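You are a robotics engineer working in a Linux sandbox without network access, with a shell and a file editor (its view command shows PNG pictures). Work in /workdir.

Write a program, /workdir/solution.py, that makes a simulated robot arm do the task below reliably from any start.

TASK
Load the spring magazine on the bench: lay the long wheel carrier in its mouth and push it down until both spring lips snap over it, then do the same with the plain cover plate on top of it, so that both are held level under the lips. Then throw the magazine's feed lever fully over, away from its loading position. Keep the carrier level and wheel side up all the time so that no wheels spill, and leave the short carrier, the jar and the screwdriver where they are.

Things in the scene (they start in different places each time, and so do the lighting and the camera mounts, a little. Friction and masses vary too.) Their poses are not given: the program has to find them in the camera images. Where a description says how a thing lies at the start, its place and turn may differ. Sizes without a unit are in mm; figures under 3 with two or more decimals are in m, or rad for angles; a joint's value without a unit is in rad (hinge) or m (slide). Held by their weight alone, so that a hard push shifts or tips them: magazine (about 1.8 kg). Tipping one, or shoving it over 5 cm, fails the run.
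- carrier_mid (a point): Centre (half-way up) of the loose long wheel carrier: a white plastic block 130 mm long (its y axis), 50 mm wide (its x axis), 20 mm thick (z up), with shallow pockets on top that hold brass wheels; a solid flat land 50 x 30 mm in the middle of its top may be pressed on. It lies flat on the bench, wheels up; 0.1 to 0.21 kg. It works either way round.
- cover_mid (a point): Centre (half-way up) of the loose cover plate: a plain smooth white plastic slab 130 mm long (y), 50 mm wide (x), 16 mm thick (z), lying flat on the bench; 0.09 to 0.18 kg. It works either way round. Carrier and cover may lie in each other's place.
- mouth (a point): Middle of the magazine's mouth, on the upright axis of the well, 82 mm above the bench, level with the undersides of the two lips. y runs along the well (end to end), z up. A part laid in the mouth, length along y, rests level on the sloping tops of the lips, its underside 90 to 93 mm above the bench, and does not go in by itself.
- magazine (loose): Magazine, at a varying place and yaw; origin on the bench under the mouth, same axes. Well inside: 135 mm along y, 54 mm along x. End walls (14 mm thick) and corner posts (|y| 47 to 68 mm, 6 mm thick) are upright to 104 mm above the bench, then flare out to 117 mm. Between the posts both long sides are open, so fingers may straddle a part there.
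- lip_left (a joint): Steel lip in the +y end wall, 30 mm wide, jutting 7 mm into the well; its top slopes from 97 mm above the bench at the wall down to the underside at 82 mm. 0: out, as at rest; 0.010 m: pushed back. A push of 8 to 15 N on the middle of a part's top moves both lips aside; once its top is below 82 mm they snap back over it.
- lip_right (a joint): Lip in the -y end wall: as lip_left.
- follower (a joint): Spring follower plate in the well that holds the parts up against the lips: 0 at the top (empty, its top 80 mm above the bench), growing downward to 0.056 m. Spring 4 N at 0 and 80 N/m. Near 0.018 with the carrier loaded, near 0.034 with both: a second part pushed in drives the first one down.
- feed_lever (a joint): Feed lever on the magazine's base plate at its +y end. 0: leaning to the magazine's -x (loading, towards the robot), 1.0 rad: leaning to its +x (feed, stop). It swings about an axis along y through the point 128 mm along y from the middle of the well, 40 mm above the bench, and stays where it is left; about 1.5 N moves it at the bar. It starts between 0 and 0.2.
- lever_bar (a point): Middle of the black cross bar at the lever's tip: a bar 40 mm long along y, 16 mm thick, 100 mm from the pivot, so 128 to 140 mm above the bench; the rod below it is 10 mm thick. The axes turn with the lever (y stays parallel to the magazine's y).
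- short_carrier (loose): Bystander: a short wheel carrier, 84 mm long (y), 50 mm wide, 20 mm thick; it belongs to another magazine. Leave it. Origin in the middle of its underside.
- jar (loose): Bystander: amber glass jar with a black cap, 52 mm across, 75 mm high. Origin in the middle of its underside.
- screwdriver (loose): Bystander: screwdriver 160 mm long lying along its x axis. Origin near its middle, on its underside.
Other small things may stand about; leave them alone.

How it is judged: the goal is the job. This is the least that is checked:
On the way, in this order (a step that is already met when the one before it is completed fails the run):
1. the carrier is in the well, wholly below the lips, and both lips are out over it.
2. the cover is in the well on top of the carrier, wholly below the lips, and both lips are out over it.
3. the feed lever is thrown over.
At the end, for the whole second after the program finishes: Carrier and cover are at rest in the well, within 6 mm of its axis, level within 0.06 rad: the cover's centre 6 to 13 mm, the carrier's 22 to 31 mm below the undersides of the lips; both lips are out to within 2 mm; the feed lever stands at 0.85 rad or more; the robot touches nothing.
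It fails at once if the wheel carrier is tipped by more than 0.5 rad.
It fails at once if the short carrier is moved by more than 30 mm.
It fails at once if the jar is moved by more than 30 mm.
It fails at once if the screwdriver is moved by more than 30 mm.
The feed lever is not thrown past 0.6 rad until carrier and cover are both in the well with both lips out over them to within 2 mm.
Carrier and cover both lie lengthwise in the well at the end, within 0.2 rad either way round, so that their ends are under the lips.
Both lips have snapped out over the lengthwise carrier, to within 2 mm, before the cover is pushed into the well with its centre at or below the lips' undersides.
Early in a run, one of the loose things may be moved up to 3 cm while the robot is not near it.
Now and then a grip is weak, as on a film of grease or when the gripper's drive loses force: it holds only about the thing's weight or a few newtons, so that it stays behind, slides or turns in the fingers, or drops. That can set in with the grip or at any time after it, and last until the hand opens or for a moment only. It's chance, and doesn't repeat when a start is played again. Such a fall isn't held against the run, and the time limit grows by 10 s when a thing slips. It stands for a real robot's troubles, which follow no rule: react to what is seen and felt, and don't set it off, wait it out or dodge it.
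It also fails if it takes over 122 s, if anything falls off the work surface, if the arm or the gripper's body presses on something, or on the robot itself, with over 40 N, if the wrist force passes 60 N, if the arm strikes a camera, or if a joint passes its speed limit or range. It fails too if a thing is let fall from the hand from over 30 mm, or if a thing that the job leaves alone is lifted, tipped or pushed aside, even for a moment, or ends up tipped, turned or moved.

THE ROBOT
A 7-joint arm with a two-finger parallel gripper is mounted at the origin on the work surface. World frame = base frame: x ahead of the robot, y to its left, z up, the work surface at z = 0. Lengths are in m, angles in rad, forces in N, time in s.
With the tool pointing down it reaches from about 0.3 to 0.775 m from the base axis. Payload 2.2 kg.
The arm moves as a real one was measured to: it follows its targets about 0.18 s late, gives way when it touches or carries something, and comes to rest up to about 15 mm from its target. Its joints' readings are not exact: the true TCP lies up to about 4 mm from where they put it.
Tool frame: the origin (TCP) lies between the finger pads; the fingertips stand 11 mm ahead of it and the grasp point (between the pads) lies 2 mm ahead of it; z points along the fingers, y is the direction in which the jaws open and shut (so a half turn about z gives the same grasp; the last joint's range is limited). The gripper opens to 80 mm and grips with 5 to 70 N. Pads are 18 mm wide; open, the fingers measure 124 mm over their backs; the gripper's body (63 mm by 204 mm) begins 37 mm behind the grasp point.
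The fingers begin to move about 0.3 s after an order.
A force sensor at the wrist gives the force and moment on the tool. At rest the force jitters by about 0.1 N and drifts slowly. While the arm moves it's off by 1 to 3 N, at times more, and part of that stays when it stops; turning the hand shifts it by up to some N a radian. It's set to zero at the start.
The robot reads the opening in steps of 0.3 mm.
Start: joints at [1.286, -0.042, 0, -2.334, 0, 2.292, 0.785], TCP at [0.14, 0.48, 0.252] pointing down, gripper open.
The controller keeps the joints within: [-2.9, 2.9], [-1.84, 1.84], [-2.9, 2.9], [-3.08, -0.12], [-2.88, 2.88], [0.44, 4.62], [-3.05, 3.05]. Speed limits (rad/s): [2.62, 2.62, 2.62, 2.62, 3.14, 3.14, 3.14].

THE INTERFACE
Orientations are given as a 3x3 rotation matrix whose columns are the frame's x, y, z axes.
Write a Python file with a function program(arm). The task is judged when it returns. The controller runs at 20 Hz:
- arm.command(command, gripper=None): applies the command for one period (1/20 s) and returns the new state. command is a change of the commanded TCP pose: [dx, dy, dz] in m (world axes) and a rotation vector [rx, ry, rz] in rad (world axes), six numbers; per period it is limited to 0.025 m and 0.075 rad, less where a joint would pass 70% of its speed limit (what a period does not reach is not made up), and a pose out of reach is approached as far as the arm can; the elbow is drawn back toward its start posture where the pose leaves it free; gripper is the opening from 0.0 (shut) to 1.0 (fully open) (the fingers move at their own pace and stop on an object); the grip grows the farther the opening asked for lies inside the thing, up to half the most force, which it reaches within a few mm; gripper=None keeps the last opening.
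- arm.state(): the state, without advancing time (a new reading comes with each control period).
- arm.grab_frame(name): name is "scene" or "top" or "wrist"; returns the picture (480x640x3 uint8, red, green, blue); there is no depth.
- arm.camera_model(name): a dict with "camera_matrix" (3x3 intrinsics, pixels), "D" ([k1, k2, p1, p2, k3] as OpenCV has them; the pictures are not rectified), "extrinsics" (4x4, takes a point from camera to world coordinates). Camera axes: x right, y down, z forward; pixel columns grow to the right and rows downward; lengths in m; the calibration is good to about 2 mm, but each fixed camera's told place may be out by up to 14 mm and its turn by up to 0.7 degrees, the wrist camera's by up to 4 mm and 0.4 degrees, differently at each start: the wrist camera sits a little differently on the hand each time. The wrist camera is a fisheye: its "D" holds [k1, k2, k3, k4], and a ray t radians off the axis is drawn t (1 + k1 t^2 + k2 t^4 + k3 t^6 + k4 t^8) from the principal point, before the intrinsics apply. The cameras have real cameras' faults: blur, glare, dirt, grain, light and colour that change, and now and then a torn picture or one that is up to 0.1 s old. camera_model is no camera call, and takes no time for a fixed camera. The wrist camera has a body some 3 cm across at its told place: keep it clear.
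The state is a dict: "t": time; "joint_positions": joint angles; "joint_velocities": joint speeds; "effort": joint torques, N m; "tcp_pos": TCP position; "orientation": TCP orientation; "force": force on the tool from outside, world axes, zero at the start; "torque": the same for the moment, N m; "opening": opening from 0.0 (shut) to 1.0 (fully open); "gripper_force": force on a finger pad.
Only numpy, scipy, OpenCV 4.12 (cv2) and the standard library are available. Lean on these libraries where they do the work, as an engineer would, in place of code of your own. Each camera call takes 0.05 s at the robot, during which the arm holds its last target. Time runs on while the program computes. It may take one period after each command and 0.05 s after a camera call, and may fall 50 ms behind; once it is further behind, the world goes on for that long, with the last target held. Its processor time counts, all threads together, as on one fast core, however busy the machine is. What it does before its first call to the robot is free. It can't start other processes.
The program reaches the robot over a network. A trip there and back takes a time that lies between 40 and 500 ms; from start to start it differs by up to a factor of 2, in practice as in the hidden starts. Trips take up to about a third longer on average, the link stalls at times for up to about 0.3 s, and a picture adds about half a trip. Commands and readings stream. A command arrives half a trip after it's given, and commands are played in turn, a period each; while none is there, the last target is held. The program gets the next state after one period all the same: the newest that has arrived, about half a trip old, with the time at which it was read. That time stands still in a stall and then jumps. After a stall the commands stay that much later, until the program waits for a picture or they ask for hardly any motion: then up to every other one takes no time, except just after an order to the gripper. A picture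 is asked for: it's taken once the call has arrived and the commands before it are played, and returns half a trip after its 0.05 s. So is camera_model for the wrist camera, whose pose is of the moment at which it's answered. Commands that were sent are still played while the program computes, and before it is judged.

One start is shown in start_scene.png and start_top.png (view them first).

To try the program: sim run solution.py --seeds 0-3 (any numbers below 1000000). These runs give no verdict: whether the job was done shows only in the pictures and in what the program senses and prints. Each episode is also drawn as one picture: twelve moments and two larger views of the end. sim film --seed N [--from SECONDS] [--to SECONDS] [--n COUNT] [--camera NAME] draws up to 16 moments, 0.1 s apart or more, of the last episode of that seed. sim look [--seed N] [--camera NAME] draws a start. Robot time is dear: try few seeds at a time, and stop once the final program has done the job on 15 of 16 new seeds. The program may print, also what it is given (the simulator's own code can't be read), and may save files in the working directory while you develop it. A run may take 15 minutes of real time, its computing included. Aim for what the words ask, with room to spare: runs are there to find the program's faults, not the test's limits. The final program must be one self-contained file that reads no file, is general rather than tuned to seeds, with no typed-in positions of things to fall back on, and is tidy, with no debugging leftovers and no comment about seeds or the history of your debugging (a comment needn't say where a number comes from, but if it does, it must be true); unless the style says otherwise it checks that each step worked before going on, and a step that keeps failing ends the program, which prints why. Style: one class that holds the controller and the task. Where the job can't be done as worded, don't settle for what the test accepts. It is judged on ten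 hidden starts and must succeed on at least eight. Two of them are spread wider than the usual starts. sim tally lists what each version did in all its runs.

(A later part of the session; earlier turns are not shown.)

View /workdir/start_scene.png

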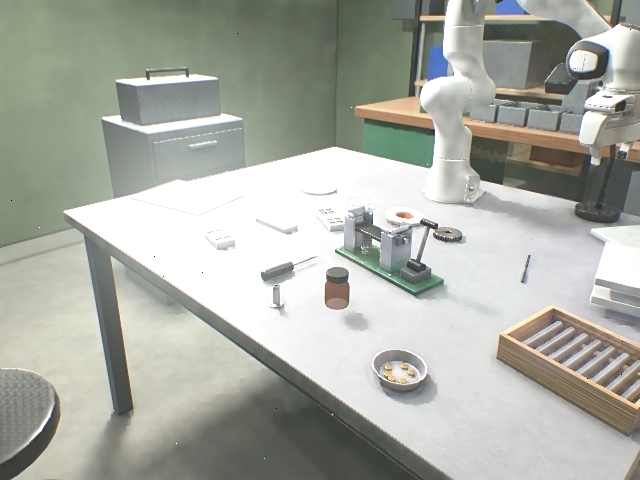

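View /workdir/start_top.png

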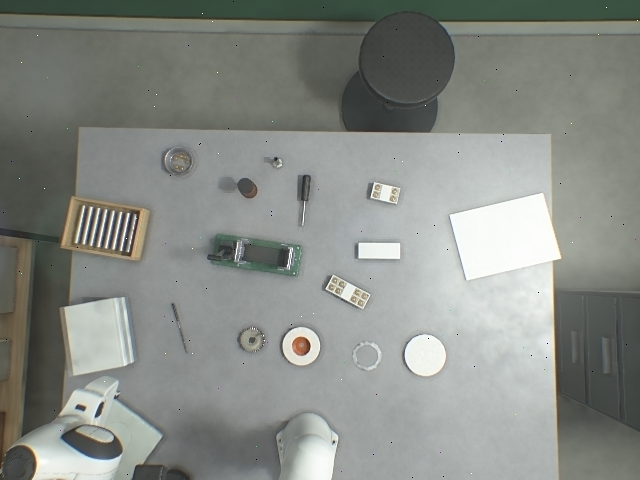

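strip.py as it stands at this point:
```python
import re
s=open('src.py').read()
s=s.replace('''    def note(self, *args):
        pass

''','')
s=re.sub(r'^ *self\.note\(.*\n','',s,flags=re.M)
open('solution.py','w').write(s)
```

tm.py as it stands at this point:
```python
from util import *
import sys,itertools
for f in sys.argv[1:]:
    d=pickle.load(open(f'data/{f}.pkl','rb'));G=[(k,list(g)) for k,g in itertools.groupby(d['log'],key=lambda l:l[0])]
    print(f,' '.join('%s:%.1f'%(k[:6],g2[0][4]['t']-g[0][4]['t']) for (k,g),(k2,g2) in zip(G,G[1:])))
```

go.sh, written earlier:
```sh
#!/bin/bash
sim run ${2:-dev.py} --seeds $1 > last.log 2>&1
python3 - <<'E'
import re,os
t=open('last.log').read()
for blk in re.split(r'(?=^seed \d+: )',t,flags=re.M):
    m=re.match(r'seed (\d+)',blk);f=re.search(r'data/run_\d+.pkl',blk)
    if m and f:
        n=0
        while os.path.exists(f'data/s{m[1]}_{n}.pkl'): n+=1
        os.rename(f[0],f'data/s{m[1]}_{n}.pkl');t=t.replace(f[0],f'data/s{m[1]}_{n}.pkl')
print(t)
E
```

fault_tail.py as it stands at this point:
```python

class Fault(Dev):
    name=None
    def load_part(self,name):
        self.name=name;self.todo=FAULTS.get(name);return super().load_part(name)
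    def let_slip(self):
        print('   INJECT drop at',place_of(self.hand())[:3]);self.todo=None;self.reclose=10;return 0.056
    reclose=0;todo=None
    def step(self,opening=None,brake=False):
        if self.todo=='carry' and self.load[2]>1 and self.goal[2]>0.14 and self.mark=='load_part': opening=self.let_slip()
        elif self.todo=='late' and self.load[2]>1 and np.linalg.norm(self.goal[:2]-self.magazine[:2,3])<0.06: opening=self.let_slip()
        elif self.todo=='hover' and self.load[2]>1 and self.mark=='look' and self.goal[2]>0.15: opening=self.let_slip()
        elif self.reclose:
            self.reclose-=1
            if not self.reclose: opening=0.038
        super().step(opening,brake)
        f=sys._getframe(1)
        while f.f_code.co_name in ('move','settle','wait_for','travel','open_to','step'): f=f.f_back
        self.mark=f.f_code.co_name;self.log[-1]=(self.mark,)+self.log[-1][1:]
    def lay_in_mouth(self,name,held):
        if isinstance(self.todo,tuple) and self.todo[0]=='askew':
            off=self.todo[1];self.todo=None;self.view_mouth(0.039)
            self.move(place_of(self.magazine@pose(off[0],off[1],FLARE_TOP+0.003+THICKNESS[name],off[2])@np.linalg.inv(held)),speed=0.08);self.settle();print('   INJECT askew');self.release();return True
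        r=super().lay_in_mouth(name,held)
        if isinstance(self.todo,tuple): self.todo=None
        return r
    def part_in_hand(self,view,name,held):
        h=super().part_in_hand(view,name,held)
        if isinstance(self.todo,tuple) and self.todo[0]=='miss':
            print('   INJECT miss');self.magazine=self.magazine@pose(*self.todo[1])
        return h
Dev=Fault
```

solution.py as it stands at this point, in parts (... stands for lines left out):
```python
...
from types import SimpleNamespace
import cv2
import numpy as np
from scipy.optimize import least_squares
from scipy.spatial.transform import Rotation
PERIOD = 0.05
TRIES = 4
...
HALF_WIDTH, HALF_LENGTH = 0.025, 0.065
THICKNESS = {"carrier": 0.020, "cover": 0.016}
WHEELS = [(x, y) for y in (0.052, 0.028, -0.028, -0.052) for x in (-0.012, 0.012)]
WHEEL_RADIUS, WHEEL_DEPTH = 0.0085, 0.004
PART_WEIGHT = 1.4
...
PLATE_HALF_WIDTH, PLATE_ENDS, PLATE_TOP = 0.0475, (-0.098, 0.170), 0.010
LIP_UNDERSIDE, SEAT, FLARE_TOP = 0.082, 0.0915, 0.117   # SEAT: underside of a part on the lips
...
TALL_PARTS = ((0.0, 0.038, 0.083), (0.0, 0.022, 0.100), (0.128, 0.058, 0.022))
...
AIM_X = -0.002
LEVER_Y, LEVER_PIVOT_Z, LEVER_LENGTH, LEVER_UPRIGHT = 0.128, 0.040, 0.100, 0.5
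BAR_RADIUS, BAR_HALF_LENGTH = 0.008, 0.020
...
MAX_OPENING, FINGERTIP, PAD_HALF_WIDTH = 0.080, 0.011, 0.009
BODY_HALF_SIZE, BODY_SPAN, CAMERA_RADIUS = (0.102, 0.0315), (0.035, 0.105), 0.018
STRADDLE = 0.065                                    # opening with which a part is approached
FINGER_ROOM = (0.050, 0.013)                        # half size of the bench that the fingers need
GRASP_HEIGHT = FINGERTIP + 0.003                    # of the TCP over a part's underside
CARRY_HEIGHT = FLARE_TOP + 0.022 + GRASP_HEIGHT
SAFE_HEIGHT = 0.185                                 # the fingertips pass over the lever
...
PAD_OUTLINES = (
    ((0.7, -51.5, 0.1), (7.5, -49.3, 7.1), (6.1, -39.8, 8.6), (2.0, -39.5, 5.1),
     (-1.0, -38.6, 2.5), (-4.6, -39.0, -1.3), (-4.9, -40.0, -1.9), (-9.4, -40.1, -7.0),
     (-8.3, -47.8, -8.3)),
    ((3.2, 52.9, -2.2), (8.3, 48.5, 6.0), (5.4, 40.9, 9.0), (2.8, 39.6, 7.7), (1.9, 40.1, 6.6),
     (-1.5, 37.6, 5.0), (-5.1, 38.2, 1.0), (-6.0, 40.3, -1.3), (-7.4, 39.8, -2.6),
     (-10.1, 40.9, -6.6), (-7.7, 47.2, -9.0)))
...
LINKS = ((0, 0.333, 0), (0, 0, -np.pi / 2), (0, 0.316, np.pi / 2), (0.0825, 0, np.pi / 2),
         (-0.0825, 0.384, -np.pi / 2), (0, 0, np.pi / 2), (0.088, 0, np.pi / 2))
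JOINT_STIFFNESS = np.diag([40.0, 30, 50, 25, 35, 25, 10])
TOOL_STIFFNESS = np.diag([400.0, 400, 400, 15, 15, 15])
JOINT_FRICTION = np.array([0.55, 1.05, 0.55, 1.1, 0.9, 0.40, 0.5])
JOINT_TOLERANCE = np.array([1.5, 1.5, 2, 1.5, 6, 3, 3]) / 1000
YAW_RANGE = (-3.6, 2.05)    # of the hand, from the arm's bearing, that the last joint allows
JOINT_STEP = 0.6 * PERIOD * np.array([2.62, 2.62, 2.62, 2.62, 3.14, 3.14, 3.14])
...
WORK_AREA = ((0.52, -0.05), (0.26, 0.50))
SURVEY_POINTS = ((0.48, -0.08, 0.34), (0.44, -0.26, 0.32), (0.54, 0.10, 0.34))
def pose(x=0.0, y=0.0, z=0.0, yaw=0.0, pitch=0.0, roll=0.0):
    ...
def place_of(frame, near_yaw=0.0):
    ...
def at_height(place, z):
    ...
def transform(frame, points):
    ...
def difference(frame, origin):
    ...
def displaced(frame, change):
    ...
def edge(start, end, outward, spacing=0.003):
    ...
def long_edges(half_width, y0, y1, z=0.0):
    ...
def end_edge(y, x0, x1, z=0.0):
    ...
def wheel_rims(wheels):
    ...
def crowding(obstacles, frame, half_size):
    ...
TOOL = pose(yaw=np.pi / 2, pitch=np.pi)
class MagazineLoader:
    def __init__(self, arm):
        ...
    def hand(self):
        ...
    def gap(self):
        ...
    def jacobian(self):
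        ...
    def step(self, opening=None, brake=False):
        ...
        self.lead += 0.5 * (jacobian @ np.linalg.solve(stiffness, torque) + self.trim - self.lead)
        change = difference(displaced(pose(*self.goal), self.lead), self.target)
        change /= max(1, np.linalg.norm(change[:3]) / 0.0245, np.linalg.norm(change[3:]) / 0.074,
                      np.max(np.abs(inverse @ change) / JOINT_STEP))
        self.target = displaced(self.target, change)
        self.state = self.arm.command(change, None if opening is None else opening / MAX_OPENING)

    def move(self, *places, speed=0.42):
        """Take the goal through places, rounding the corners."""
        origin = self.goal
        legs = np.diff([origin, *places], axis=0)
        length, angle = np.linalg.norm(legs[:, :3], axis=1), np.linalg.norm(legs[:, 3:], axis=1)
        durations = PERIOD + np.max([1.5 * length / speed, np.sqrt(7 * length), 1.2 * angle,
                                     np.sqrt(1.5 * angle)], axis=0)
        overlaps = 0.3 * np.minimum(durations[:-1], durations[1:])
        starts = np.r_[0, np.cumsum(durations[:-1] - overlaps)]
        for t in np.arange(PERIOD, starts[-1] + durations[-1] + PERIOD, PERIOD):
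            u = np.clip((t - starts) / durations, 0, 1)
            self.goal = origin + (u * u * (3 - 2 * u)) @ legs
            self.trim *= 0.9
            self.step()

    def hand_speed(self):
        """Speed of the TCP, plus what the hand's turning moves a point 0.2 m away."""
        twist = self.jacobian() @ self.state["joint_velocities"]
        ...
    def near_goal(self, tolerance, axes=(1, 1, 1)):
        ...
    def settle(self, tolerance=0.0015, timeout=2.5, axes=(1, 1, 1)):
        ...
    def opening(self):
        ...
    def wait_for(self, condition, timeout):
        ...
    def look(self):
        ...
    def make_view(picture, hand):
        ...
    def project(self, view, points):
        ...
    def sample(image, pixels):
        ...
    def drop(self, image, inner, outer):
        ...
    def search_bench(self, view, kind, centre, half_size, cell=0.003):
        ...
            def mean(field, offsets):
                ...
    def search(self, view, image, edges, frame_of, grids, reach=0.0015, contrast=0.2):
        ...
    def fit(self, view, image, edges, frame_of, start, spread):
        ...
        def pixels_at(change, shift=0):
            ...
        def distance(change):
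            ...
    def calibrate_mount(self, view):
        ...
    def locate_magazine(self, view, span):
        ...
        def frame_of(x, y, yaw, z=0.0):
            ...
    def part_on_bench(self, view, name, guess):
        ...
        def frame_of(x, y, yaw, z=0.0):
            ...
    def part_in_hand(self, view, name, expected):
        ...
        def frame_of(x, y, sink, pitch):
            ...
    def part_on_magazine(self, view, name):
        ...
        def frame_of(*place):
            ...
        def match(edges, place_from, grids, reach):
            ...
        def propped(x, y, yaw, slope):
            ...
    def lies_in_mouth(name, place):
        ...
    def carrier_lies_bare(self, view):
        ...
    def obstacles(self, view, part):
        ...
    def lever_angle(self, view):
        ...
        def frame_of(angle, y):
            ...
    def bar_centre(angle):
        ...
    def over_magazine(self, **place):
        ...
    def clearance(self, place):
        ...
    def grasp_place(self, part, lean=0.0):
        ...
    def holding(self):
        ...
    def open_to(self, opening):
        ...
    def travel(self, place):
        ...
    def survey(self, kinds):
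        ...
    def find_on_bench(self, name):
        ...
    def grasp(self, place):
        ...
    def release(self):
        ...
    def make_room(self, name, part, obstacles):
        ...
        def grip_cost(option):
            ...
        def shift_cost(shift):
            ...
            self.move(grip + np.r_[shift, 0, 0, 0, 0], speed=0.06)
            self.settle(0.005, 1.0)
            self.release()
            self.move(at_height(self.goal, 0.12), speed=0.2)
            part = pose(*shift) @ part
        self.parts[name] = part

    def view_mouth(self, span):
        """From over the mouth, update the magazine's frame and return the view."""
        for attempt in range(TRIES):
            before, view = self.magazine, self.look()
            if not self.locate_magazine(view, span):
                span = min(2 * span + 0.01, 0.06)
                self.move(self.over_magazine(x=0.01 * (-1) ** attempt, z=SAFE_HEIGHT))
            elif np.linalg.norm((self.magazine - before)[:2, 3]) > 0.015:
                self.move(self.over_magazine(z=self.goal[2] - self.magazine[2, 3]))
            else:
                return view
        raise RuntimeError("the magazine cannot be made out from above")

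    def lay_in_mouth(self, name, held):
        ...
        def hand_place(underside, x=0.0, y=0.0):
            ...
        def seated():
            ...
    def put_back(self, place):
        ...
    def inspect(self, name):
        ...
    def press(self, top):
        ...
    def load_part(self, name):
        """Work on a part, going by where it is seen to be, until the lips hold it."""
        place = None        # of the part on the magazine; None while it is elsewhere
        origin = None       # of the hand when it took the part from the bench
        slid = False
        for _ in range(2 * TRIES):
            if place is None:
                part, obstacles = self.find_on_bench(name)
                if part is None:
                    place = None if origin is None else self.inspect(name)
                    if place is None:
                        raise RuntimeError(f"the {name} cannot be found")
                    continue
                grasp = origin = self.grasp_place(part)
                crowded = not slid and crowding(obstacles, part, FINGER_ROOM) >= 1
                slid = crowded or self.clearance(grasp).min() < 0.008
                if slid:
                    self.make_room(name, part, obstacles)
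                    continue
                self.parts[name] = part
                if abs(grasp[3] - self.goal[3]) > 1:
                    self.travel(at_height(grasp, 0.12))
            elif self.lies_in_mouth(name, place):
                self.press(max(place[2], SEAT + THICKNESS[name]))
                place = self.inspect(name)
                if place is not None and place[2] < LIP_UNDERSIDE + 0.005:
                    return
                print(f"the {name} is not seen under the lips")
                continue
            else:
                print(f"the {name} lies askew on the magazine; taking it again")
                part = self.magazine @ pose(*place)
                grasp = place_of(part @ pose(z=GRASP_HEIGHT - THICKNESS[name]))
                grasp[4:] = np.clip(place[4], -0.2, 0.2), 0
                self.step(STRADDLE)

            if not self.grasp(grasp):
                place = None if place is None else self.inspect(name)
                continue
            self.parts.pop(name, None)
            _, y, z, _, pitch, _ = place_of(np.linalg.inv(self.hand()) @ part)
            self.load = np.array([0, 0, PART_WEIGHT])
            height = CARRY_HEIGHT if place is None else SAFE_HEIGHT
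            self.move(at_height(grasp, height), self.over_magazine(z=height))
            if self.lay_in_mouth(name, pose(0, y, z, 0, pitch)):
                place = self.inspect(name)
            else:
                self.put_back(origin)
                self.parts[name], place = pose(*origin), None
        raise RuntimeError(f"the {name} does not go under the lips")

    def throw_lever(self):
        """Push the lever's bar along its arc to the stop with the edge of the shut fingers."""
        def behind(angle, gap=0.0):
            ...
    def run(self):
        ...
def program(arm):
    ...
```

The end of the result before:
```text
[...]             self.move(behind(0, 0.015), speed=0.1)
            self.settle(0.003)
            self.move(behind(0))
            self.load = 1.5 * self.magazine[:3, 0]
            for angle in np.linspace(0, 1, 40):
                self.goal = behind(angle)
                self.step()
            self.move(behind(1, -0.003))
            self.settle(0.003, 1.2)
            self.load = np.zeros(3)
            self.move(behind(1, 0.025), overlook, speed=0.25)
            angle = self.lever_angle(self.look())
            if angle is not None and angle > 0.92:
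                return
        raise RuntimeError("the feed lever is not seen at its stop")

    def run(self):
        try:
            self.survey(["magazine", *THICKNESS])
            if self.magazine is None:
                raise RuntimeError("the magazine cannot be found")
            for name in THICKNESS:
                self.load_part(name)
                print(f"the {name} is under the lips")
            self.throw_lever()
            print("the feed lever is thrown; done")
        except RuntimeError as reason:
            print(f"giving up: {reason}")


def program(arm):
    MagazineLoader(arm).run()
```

```bash
cd /workdir && cat > ends.py <<'E'
import sys,glob,cv2,numpy as np,os
o=[]
for s in sys.argv[1:]:
    f=max(glob.glob(f'pics/film_*_{s}.png'),key=os.path.getmtime);im=cv2.imread(f)[675:]
    cv2.putText(im,s,(10,50),0,1,(0,255,255),2);o.append(np.hstack([im[0:300,150:600],im[60:360,650:1150]]))
    cv2.putText(o[-1],s,(10,30),0,1,(0,255,255),2)
if len(o)%2:o.append(o[0]*0)
cv2.imwrite('m.png',np.vstack([np.hstack(o[i:i+2]) for i in range(0,len(o),2)]))
E
md5sum solution.py; sim run solution.py --seeds 200-203; python3 ends.py 200 201 202 203
```

View /workdir/m.png

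```text
511187ec73c785ab56a6b458484d1e34  solution.py
seed 200: ran (110.64 s, 2.31 s of it while the program computed)
  peaks (forces smoothed over 0.04 s; joint_speed as a share of its limit): {'wrist_N': 8.91, 'joint_speed': 0.46}
  printed:
    the carrier has slipped out of the fingers
    the carrier is under the lips
    the cover has slipped out of the fingers
    the cover is under the lips
    the feed lever is thrown; done
seed 201: ran (67.35 s, 0.91 s of it while the program computed)
  peaks (forces smoothed over 0.04 s; joint_speed as a share of its limit): {'wrist_N': 6.83, 'joint_speed': 0.53}
  printed:
    the carrier is under the lips
    the cover is under the lips
    the feed lever is thrown; done
seed 202: ran (65.75 s, 0.8 s of it while the program computed)
  peaks (forces smoothed over 0.04 s; joint_speed as a share of its limit): {'wrist_N': 8.74, 'joint_speed': 0.53}
  printed:
    the carrier is under the lips
    the cover is under the lips
    the feed lever is thrown; done
seed 203: ran (68.84 s, 0.83 s of it while the program computed)
  peaks (forces smoothed over 0.04 s; joint_speed as a share of its limit): {'wrist_N': 5.88, 'joint_speed': 0.47}
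  printed:
    the carrier is under the lips
    the cover is under the lips
    the feed lever is thrown; done
seed 200 drawn, picture: /workdir/pics/film_37_200.png
seed 201 drawn, picture: /workdir/pics/film_37_201.png
seed 202 drawn, picture: /workdir/pics/film_37_202.png
seed 203 drawn, picture: /workdir/pics/film_37_203.png
4 run
```

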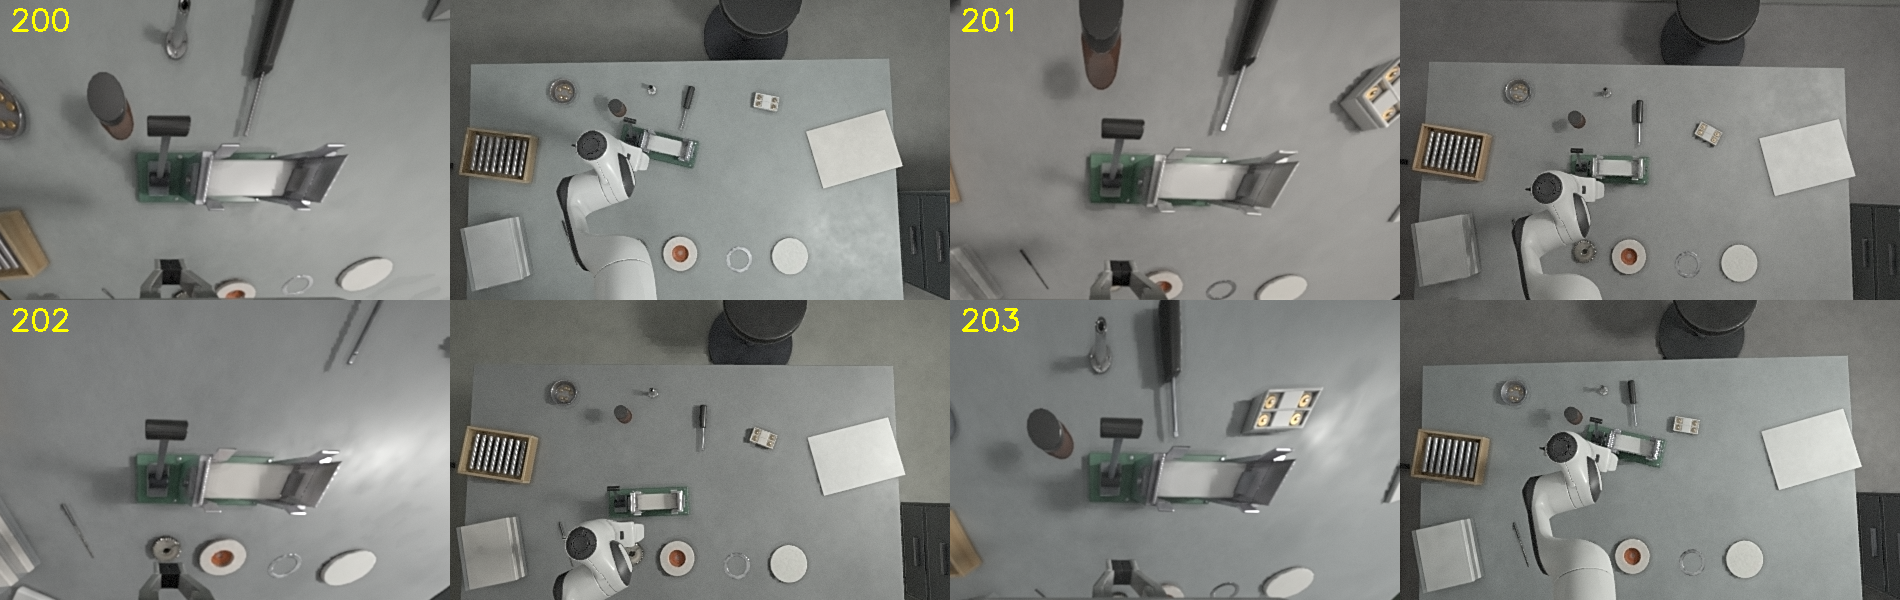

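View /workdir/pics/film_37_200.png

```bash
cd /workdir && sim tally | tail -2; sim film --seed 200 --from 10 --to 32 --n 12 --camera top
```

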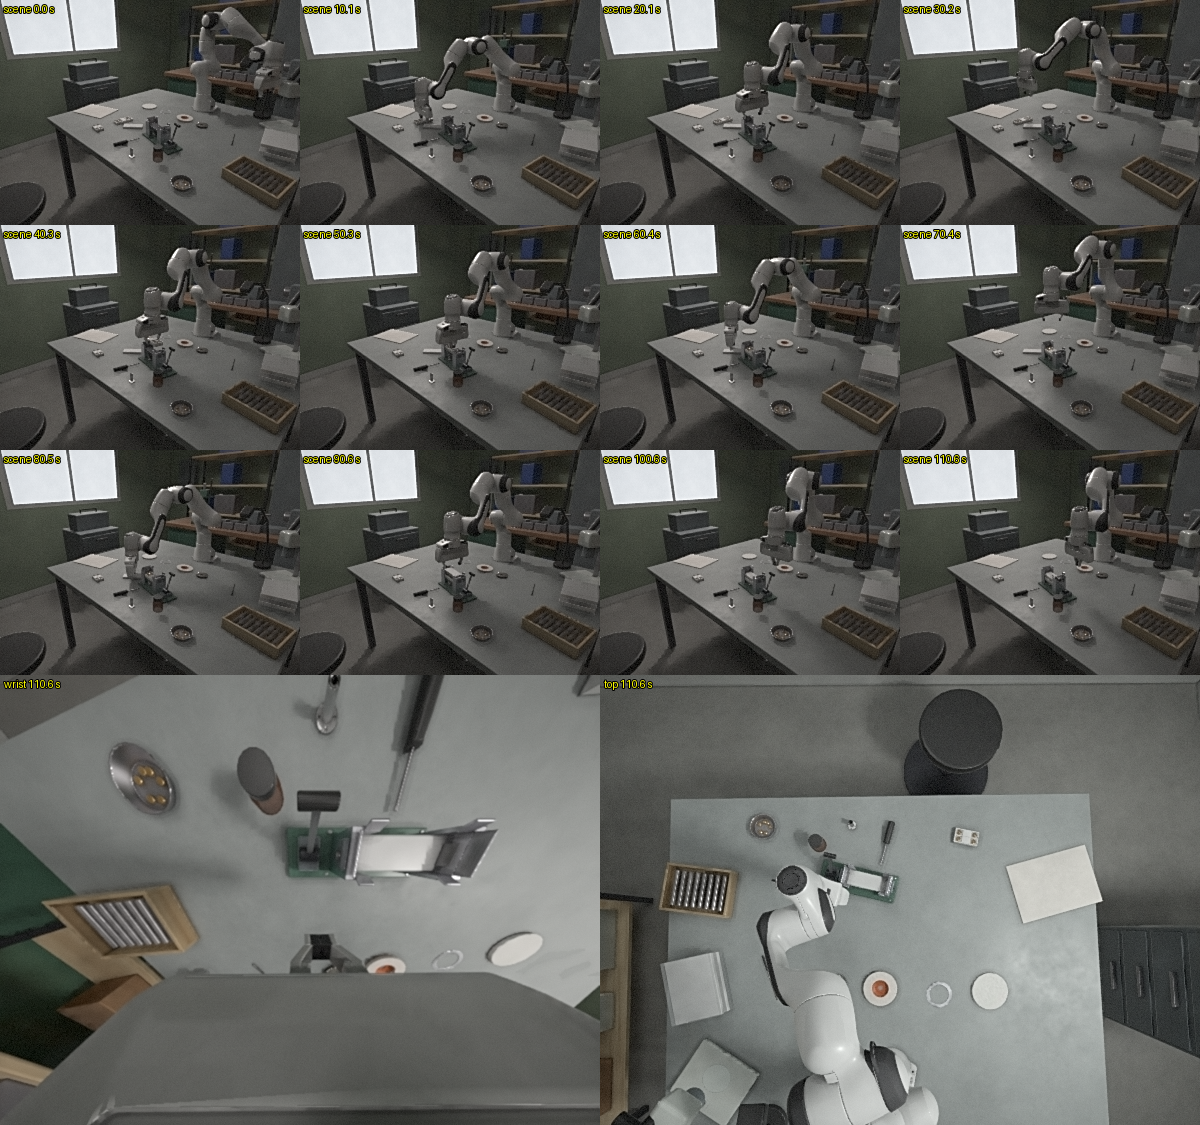

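```text
version 15, f2.py: 1 runs, on seeds 105; peak wrist force 7 N, highest fall 12 mm, largest shift of a thing to be left alone 0 mm
version 16, solution.py as it stands: 4 runs, on seeds 200-203; peak wrist force 9 N, highest fall 0 mm, largest shift of a thing to be left alone 0 mm
picture: /workdir/pics/part_0_200.png
```

```bash
cd /workdir && cp solution.py v5.py && python3 - <<'E'
s=open('src.py').read()
def rep(a,b):
    global s
    assert s.count(a)==1,(s.count(a),a)
    s=s.replace(a,b)
rep('''    def move(self, *places, speed=0.42):
        """Take the goal through places, rounding the corners."""''','''    def move(self, *places, speed=0.42, unless=lambda: False):
        """Take the goal through places, rounding the corners.  False if unless() cuts it short."""''')
rep('''            self.trim *= 0.9
            self.step()
''','''            self.trim *= 0.9
            self.step()
            if unless():
                return False
        return True
''')
rep('''    def view_mouth(self, span):''','''    def pick_up(self, name, part, grasp, height):
        """Bring a part over the mouth.  Returns its frame in the hand's, or None if it stayed."""
        def stayed_behind():
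            return not self.holding() and np.linalg.norm(self.hand()[:2, 3] - grasp[:2]) < 0.04

        if not self.grasp(grasp):
            return None
        _, y, z, _, pitch, _ = place_of(np.linalg.inv(self.hand()) @ part)
        self.load = np.array([0, 0, PART_WEIGHT])
        if self.move(at_height(grasp, height), self.over_magazine(z=height), unless=stayed_behind):
            return pose(0, y, z, 0, pitch)
        print(f"the {name} has stayed behind")
        self.release()
        return None

    def view_mouth(self, span):''')
rep('''            if not self.grasp(grasp):
                place = None if place is None else self.inspect(name)
                continue
            self.parts.pop(name, None)
            _, y, z, _, pitch, _ = place_of(np.linalg.inv(self.hand()) @ part)
            self.load = np.array([0, 0, PART_WEIGHT])
            height = CARRY_HEIGHT if place is None else SAFE_HEIGHT
            self.move(at_height(grasp, height), self.over_magazine(z=height))
            if self.lay_in_mouth(name, pose(0, y, z, 0, pitch)):
                place = self.inspect(name)
            else:
''','''            held = self.pick_up(name, part, grasp, CARRY_HEIGHT if place is None else SAFE_HEIGHT)
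            if held is None:
                place = None if place is None else self.inspect(name)
            elif self.lay_in_mouth(name, held):
                self.parts.pop(name, None)
                place = self.inspect(name)
            else:
''')
rep('''        slid = False
''','''        slid = False        # whether it has just been slid clear
''')
open('src.py','w').write(s)
f=open('fault_tail.py').read()
f=f.replace("if self.todo=='carry' and self.load[2]>1 and self.goal[2]>0.14 and self.mark=='load_part': opening=self.let_slip()","if self.todo=='carry' and self.load[2]>1: opening=self.let_slip();self.reclose=16\n        elif self.todo=='lift' and self.load[2]>1 and self.goal[2]>0.03: opening=self.let_slip()")
open('fault_tail.py','w').write(f)
E
python3 strip.py; awk 'length>100{print FILENAME": "FNR": "length}' solution.py
mk(){ cat src.py devtail.py fault_tail.py > $1; echo "FAULTS=$2" >> $1; }
mk f1.py "dict(carrier='carry',cover='lift')"
./go.sh 106 f1.py > o1.txt; grep -v -E " magazine \[" o1.txt; python3 tm.py s106_0
```

```text
seed 106: ran (90.3 s, 0.97 s of it while the program computed)
  peaks (forces smoothed over 0.04 s; joint_speed as a share of its limit): {'wrist_N': 6.91, 'joint_speed': 0.49}
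  printed:
       4.3 #0 mount [ 0.4839 -0.0818  0.3415 -1.5771] 0.8575 [0.0005 0.0018 0.0008]
       4.3 #0 survey carrier [ 0.439  -0.221   0.02   -0.3142] 0.9196
       4.3 #0 survey cover [ 0.406  -0.362   0.016   0.1047] 0.9428
       8.0 #1 bench [ 0.4417 -0.2235  0.0182 -0.2971] 0.9286 [0.8125 1.     0.9375 0.5625 0.8125 0.875  0.8125 0.875 ] [0.    0.002 0.025] [ 0.0002  0.0016  0.017  -0.0018]
    clearance [0.139 0.179 0.   ]
       INJECT drop at [ 0.4413 -0.2233  0.0133]
    the carrier has stayed behind
      19.1 #2 bench [ 0.4451 -0.2242  0.0188 -0.3055] 0.9276 [0.8125 1.     0.875  0.625  0.8125 0.8125 0.75   0.8125] [ 0.    -0.002  0.   ] [ 0.0003 -0.0027  0.0087 -0.0012]
    clearance [0.137 0.175 0.   ]
      26.8 #3 hand [ 0.6888 -0.0374  0.1582 -0.1095] 1.0 0.9999 [0.9375 0.875  0.8125 0.875 ] [ 0.0004  0.0015 -0.0017  0.0093]
      33.1 #4 mag-part [ 0.6872 -0.0332  0.1121 -0.0962] 0.9396 [1.     0.9375 0.9375 0.875  1.     0.875  0.625  0.625 ] [-0.0015 -0.0006  0.1118 -0.0067 -0.0388  0.0059]
      41.4 #5 mag-part [ 0.6902 -0.0333  0.0817 -0.0885] 0.9272 [0.9375 1.     1.     0.875  1.     1.     0.625  0.625 ] [ 0.0015 -0.0004  0.0811 -0.0001 -0.0101  0.0031]
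    the carrier is under the lips
      45.5 #6 bench [ 0.4159 -0.3795  0.0181  0.0951] 0.9236 [1. 1. 1. 1.] [0. 0. 0.] [-0.0001  0.0005 -0.0096  0.0021]
    clearance [0.253 0.3   0.   ]
       INJECT drop at [ 0.4149 -0.3791  0.0131]
    the cover has stayed behind
      55.4 #7 bench [ 0.4271 -0.3856  0.0177  0.1126] 0.9447 [1. 1. 1. 1.] [0. 0. 0.] [-0.0008 -0.      0.0078  0.0017]
    clearance [0.251 0.296 0.   ]
      63.7 #8 hand [ 0.6887 -0.0372  0.1571 -0.0906] 0.8878 0.8828 [1.     0.9375 0.9   ] [ 0.0001 -0.0038  0.0003 -0.0627]
      69.7 #9 mag-part [ 0.6872 -0.033   0.1068 -0.0987] 0.9396 [1.     0.9259] [-0.0016 -0.      0.106  -0.0097  0.0053  0.    ]
      77.5 #10 mag-part [ 0.6898 -0.0332  0.0828 -0.0907] 0.9945 [1. 1.] [ 0.0012 -0.      0.0822 -0.0016  0.0021 -0.0002]
    the cover is under the lips
      88.8 #11 lever [ 0.7496  0.09    0.1275 -0.0891] 0.8983 1.02
    the feed lever is thrown; done
    data/s106_0.pkl
seed 106 drawn, picture: /workdir/pics/film_38_106.png
1 run

s106_0 survey:2.5 look:1.9 find_o:2.2 look:1.3 grasp:4.8 pick_u:0.8 releas:2.5 find_o:1.6 look:1.3 grasp:4.0 pick_u:2.2 look:1.6 lay_in:2.8 releas:0.9 inspec:1.7 look:1.1 press:4.7 inspec:2.5 look:1.1 find_o:2.7 look:1.3 grasp:4.9 pick_u:1.0 releas:1.0 find_o:1.6 look:1.3 grasp:4.4 pick_u:2.5 look:1.4 lay_in:2.6 releas:0.9 inspec:1.6 look:0.9 press:4.5 inspec:2.4 look:0.9 throw_:9.7
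```

```bash
cd /workdir && md5sum solution.py; sim run solution.py --seeds 204-207 | grep -v drawn; sim run solution.py --seeds 208-211 | grep -v drawn; python3 ends.py 204 205 206 207 208 209 210 211
```

View /workdir/m.png

```text
15a0a0d689eacc0a9173d80b05b7e6e3  solution.py
seed 204: ran (69.22 s, 0.83 s of it while the program computed)
  peaks (forces smoothed over 0.04 s; joint_speed as a share of its limit): {'wrist_N': 8.05, 'joint_speed': 0.53}
  printed:
    the carrier is under the lips
    the cover is under the lips
    the feed lever is thrown; done
seed 205: ran (66.3 s, 0.88 s of it while the program computed)
  peaks (forces smoothed over 0.04 s; joint_speed as a share of its limit): {'wrist_N': 8.66, 'joint_speed': 0.53}
  printed:
    the carrier is under the lips
    the cover is under the lips
    the feed lever is thrown; done
seed 206: ran (75.37 s, 0.88 s of it while the program computed)
  peaks (forces smoothed over 0.04 s; joint_speed as a share of its limit): {'wrist_N': 9.4, 'joint_speed': 0.56}
  printed:
    the carrier has caught on the rim of the well; feeling for the way in
    the carrier is under the lips
    the cover has caught on the rim of the well; feeling for the way in
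    the cover is under the lips
    the feed lever is thrown; done
seed 207: ran (69.19 s, 0.88 s of it while the program computed)
  peaks (forces smoothed over 0.04 s; joint_speed as a share of its limit): {'wrist_N': 7.23, 'joint_speed': 0.44}
  printed:
    the carrier is under the lips
    the cover is under the lips
    the feed lever is thrown; done
4 run
seed 208: ran (68.18 s, 0.83 s of it while the program computed)
  peaks (forces smoothed over 0.04 s; joint_speed as a share of its limit): {'wrist_N': 7.02, 'joint_speed': 0.48}
  printed:
    the carrier is under the lips
    the cover is under the lips
    the feed lever is thrown; done
seed 209: ran (65.28 s, 0.88 s of it while the program computed)
  peaks (forces smoothed over 0.04 s; joint_speed as a share of its limit): {'wrist_N': 9.09, 'joint_speed': 0.48}
  printed:
    the carrier is under the lips
    the cover is under the lips
    the feed lever is thrown; done
seed 210: ran (73.07 s, 0.91 s of it while the program computed)
  peaks (forces smoothed over 0.04 s; joint_speed as a share of its limit): {'wrist_N': 7.18, 'joint_speed': 0.51}
  printed:
    the carrier is under the lips
    the cover is under the lips
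    the feed lever is thrown; done
seed 211: ran (69.88 s, 0.9 s of it while the program computed)
  peaks (forces smoothed over 0.04 s; joint_speed as a share of its limit): {'wrist_N': 7.5, 'joint_speed': 0.45}
  printed:
    the carrier is under the lips
    the cover is under the lips
    the feed lever is thrown; done
4 run
```

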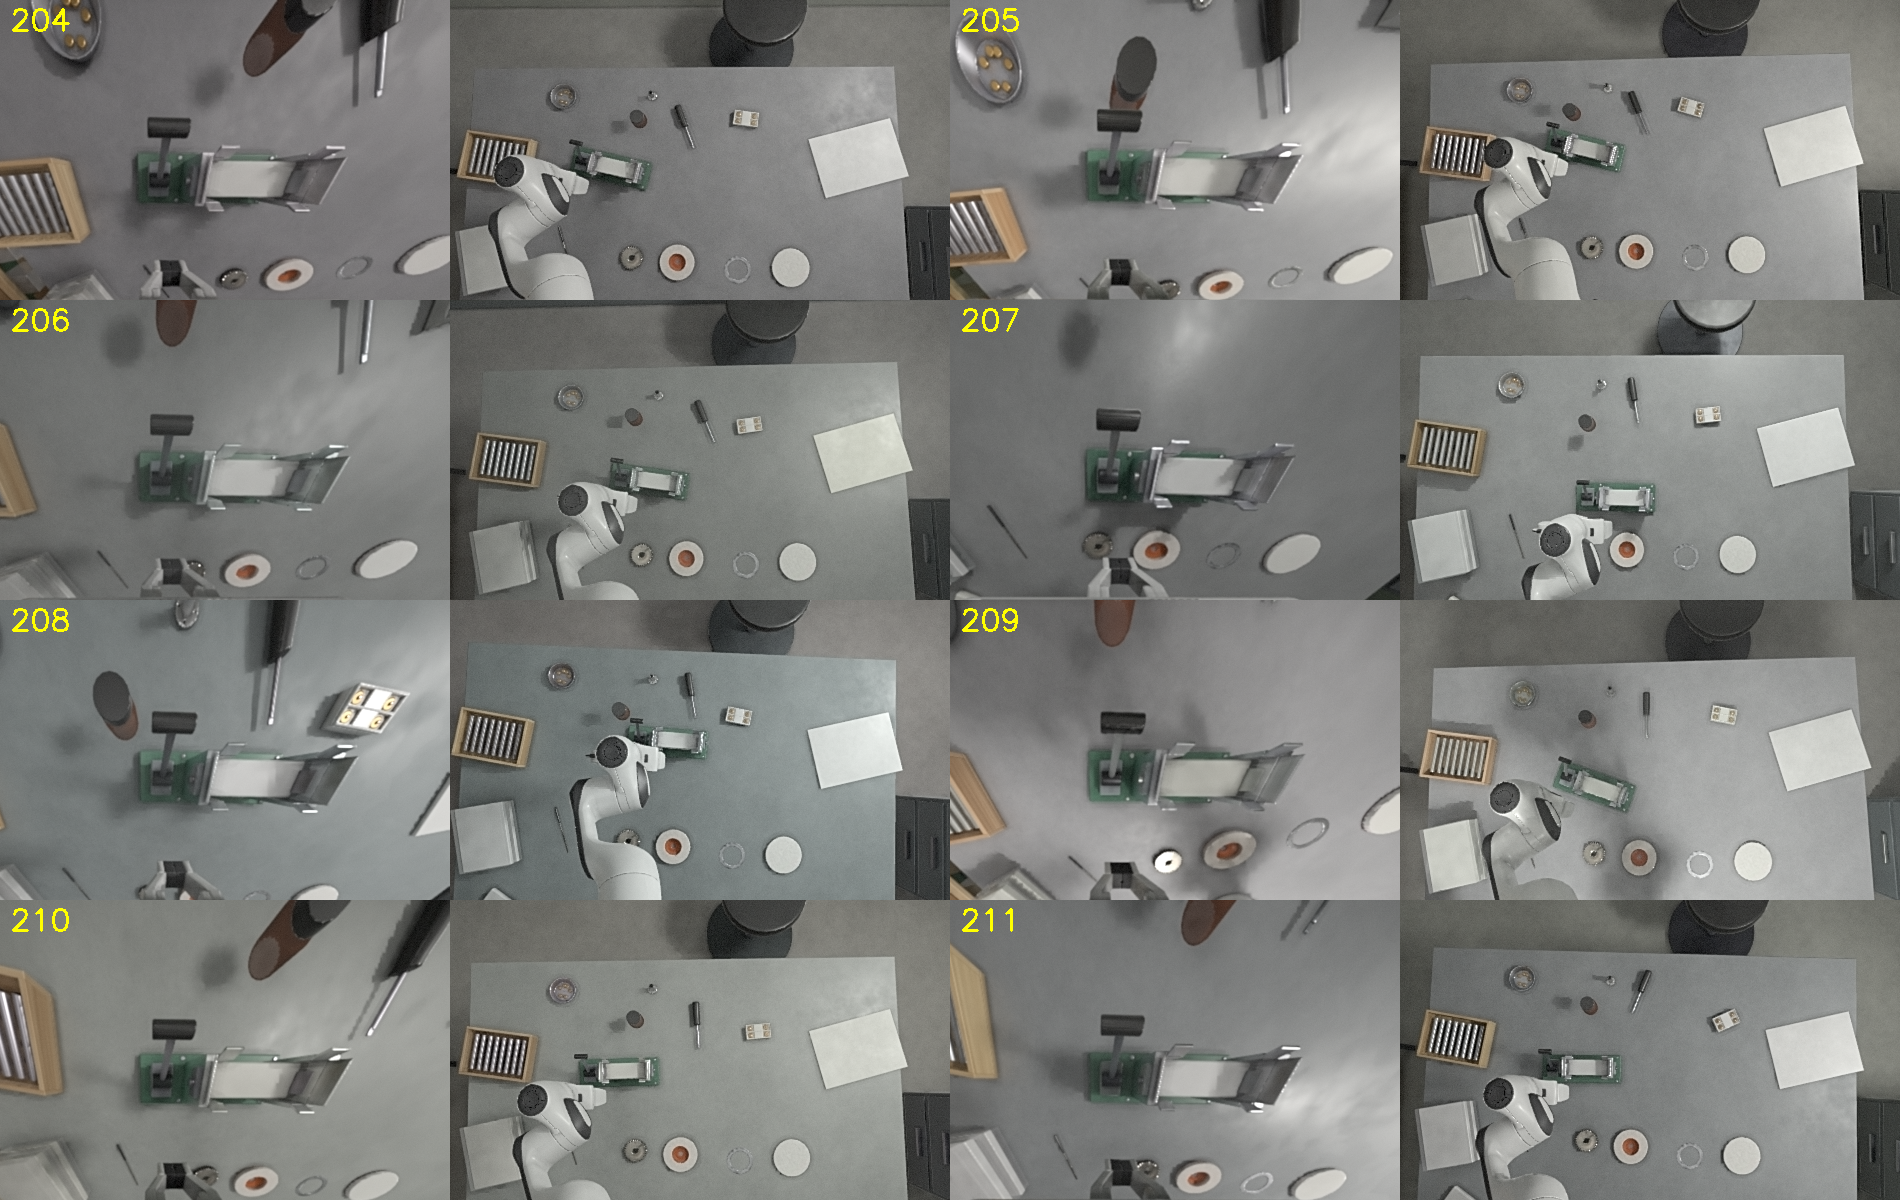

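```bash
cd /workdir && sim run solution.py --seeds 212-215 | grep -v drawn; sim run solution.py --seeds 216-219 | grep -v drawn; python3 ends.py 212 213 214 215 216 217 218 219; sim tally | tail -3
```

View /workdir/m.png

```text
seed 212: ran (72.37 s, 0.73 s of it while the program computed)
  peaks (forces smoothed over 0.04 s; joint_speed as a share of its limit): {'wrist_N': 8.68, 'joint_speed': 0.46}
  printed:
    the carrier is under the lips
    the cover is under the lips
    the feed lever is thrown; done
seed 213: ran (65.01 s, 0.9 s of it while the program computed)
  peaks (forces smoothed over 0.04 s; joint_speed as a share of its limit): {'wrist_N': 6.28, 'joint_speed': 0.5}
  printed:
    the carrier is under the lips
    the cover is under the lips
    the feed lever is thrown; done
seed 214: ran (73.38 s, 1.02 s of it while the program computed)
  peaks (forces smoothed over 0.04 s; joint_speed as a share of its limit): {'wrist_N': 6.66, 'joint_speed': 0.44}
  printed:
    the carrier is under the lips
    the cover is under the lips
    the feed lever is thrown; done
seed 215: ran (80.12 s, 0.96 s of it while the program computed)
  peaks (forces smoothed over 0.04 s; joint_speed as a share of its limit): {'wrist_N': 9.16, 'joint_speed': 0.45}
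  printed:
    the carrier is under the lips
    the cover has stayed behind
    the cover is under the lips
    the feed lever is thrown; done
4 run
seed 216: ran (68.76 s, 1.36 s of it while the program computed)
  peaks (forces smoothed over 0.04 s; joint_speed as a share of its limit): {'wrist_N': 8.45, 'joint_speed': 0.45}
  printed:
    the carrier is under the lips
    the cover is under the lips
    the feed lever is thrown; done
seed 217: ran (75.75 s, 0.87 s of it while the program computed)
  peaks (forces smoothed over 0.04 s; joint_speed as a share of its limit): {'wrist_N': 6.44, 'joint_speed': 0.44}
  printed:
    there is no room for the hand at the middle of the carrier; sliding it clear
    the carrier is under the lips
    the cover is under the lips
    the feed lever is thrown; done
seed 218: ran (74.38 s, 0.95 s of it while the program computed)
  peaks (forces smoothed over 0.04 s; joint_speed as a share of its limit): {'wrist_N': 8.33, 'joint_speed': 0.54}
  printed:
    the carrier is under the lips
    the cover is under the lips
    the feed lever is thrown; done
seed 219: ran (72.11 s, 1.21 s of it while the program computed)
  peaks (forces smoothed over 0.04 s; joint_speed as a share of its limit): {'wrist_N': 6.33, 'joint_speed': 0.43}
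  printed:
    the carrier is under the lips
    the cover is under the lips
    the feed lever is thrown; done
4 run
version 16, solution.py: 4 runs, on seeds 200-203; peak wrist force 9 N, highest fall 0 mm, largest shift of a thing to be left alone 0 mm
version 17, f1.py: 1 runs, on seeds 106; peak wrist force 7 N, highest fall 11 mm, largest shift of a thing to be left alone 0 mm
version 18, solution.py as it stands: 16 runs, on seeds 204-219; peak wrist force 9 N, highest fall 0 mm, largest shift of a thing to be left alone 0 mm
```

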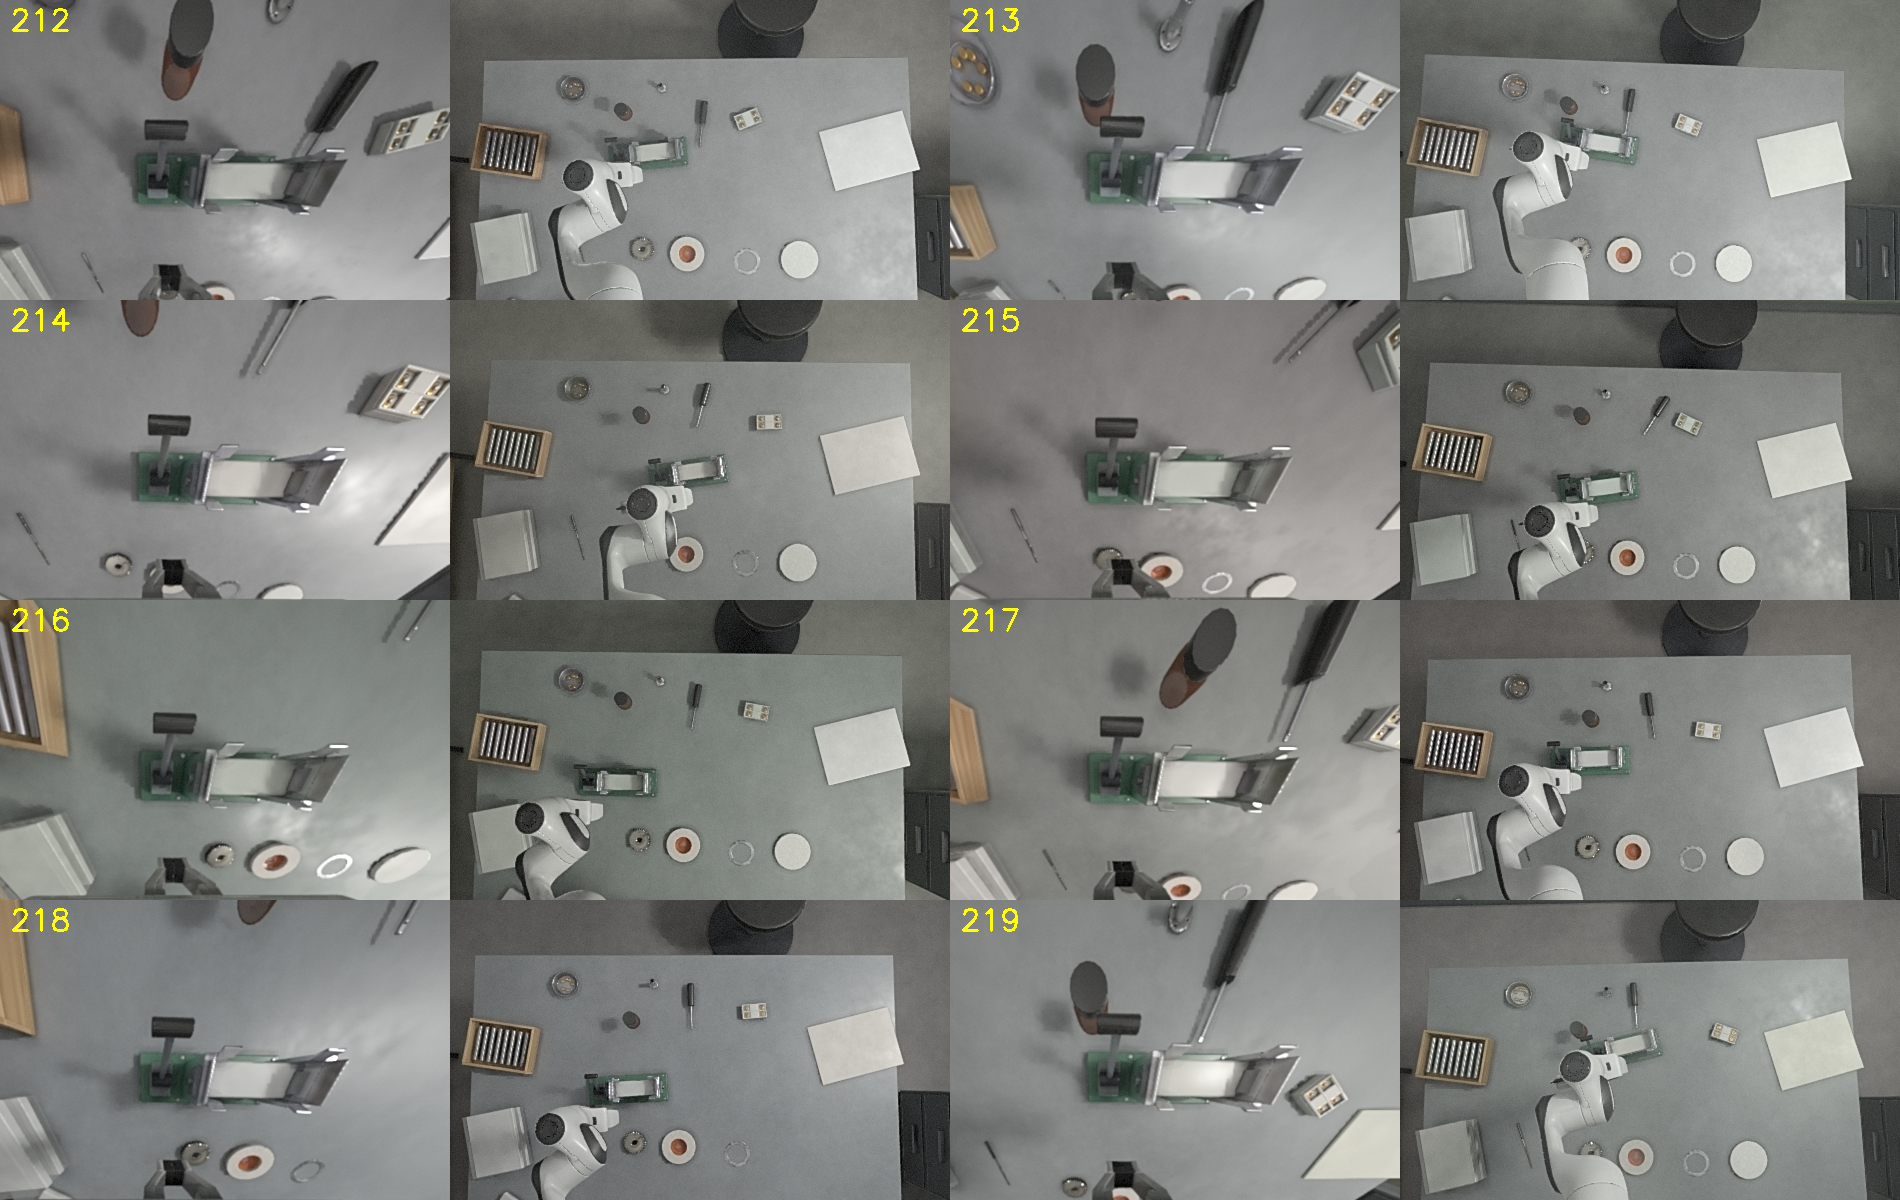

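```bash
cd /workdir && sim film --seed 206 --from 60 --to 65.5 --n 4 --camera wrist; md5sum solution.py; wc -l solution.py; grep -n -E "open\(|pickle|import |#" solution.py
```

```text
picture: /workdir/pics/part_1_206.png
15a0a0d689eacc0a9173d80b05b7e6e3  solution.py
872 solution.py
9:from types import SimpleNamespace
11:import cv2
12:import numpy as np
13:from scipy.optimize import least_squares
14:from scipy.spatial.transform import Rotation
19:# Parts.  A part's frame lies in the middle of its top, with y along its length.
26:# Magazine, in its own frame.
28:LIP_UNDERSIDE, SEAT, FLARE_TOP = 0.082, 0.0915, 0.117   # SEAT: underside of a part on the lips
29:# Footprints (middle y, half sizes) of the walls and posts, the lips' housings and the lever.
31:# A held part enters the well most freely 2 mm towards -x of where the pictures put the mouth.
36:# Hand.
39:STRADDLE = 0.065                                    # opening with which a part is approached
40:FINGER_ROOM = (0.050, 0.013)                        # half size of the bench that the fingers need
41:GRASP_HEIGHT = FINGERTIP + 0.003                    # of the TCP over a part's underside
43:SAFE_HEIGHT = 0.185                                 # the fingertips pass over the lever
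44:# Outlines of the two open pads as the wrist camera sees them, in the tool frame, in mm.
53:# Arm: links as (a, d, alpha), and the stiffness and friction that make it stop short.
60:YAW_RANGE = (-3.6, 2.05)    # of the hand, from the arm's bearing, that the last joint allows
63:# The bench within reach, as centre and half size, and hand positions that overlook it.
133:# The hand is steered by a frame at the TCP that is laid out like a held part's: z up, x across
134:# the jaws, y towards the wrist camera.  This is the tool frame within it, and its own inverse.
146:        self.goal = place_of(self.hand())   # where the hand is meant to be
147:        self.target = self.hand()           # what the arm's controller has been told
148:        self.lead = np.zeros(6)             # of the target over the goal
149:        self.trim = np.zeros(6)             # part of the lead that is learnt while settling
150:        self.load = np.zeros(3)             # force that the hand is meant to exert
152:        self.magazine_checked = False       # whether its frame comes from a close picture
153:        self.parts = {}                     # rough frames of parts on the bench
155:    # ------------------------------------------------------------------ motion
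241:    # ---------------------------------------------------------------- pictures
454:        # The plain cover's edges are faint in the hand's shadow, so a slip has to be evident.
480:            # In the well the lips and their shadows hide the cover's ends.
535:    # -------------------------------------------------------------------- task
785:        place = None        # of the part on the magazine; None while it is elsewhere
786:        origin = None       # of the hand when it took the part from the bench
787:        slid = False        # whether it has just been slid clear
```

View /workdir/pics/part_1_206.png

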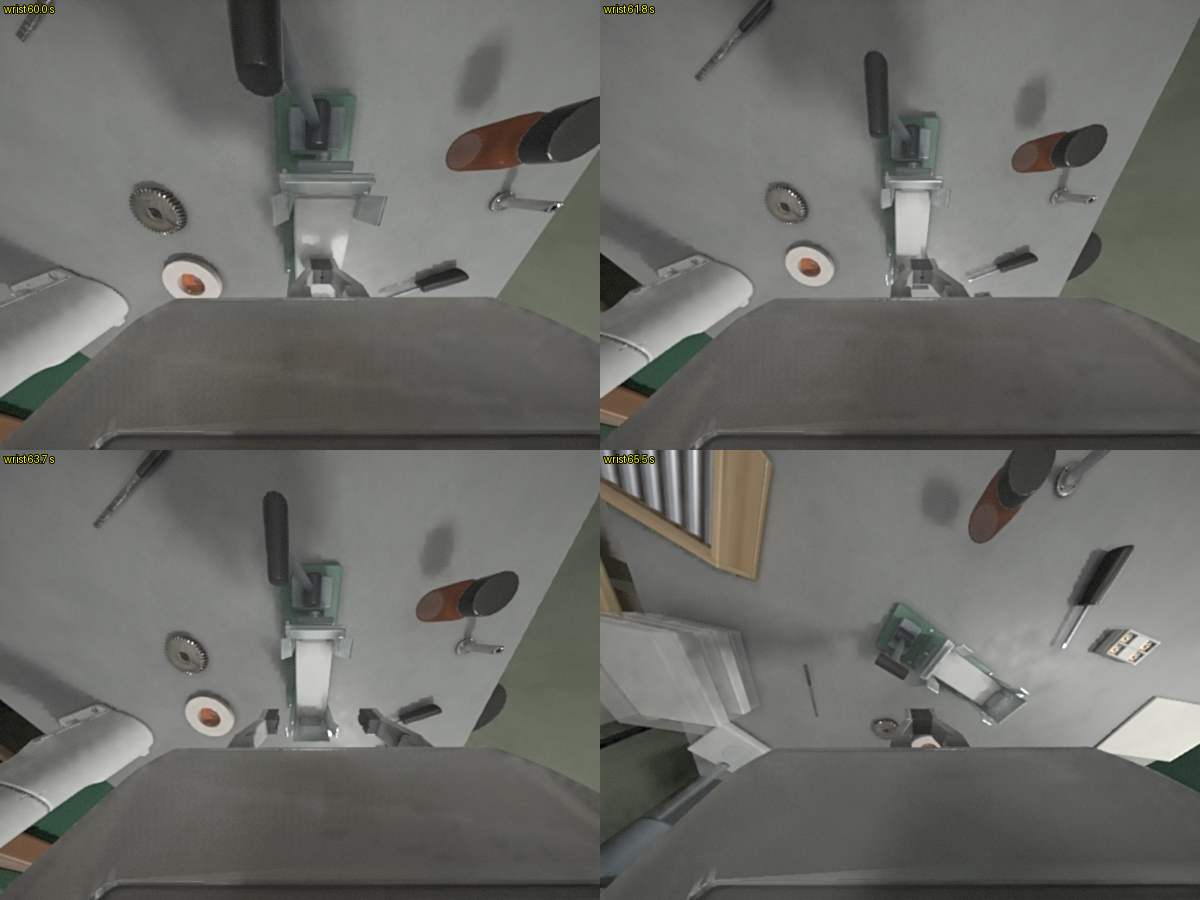

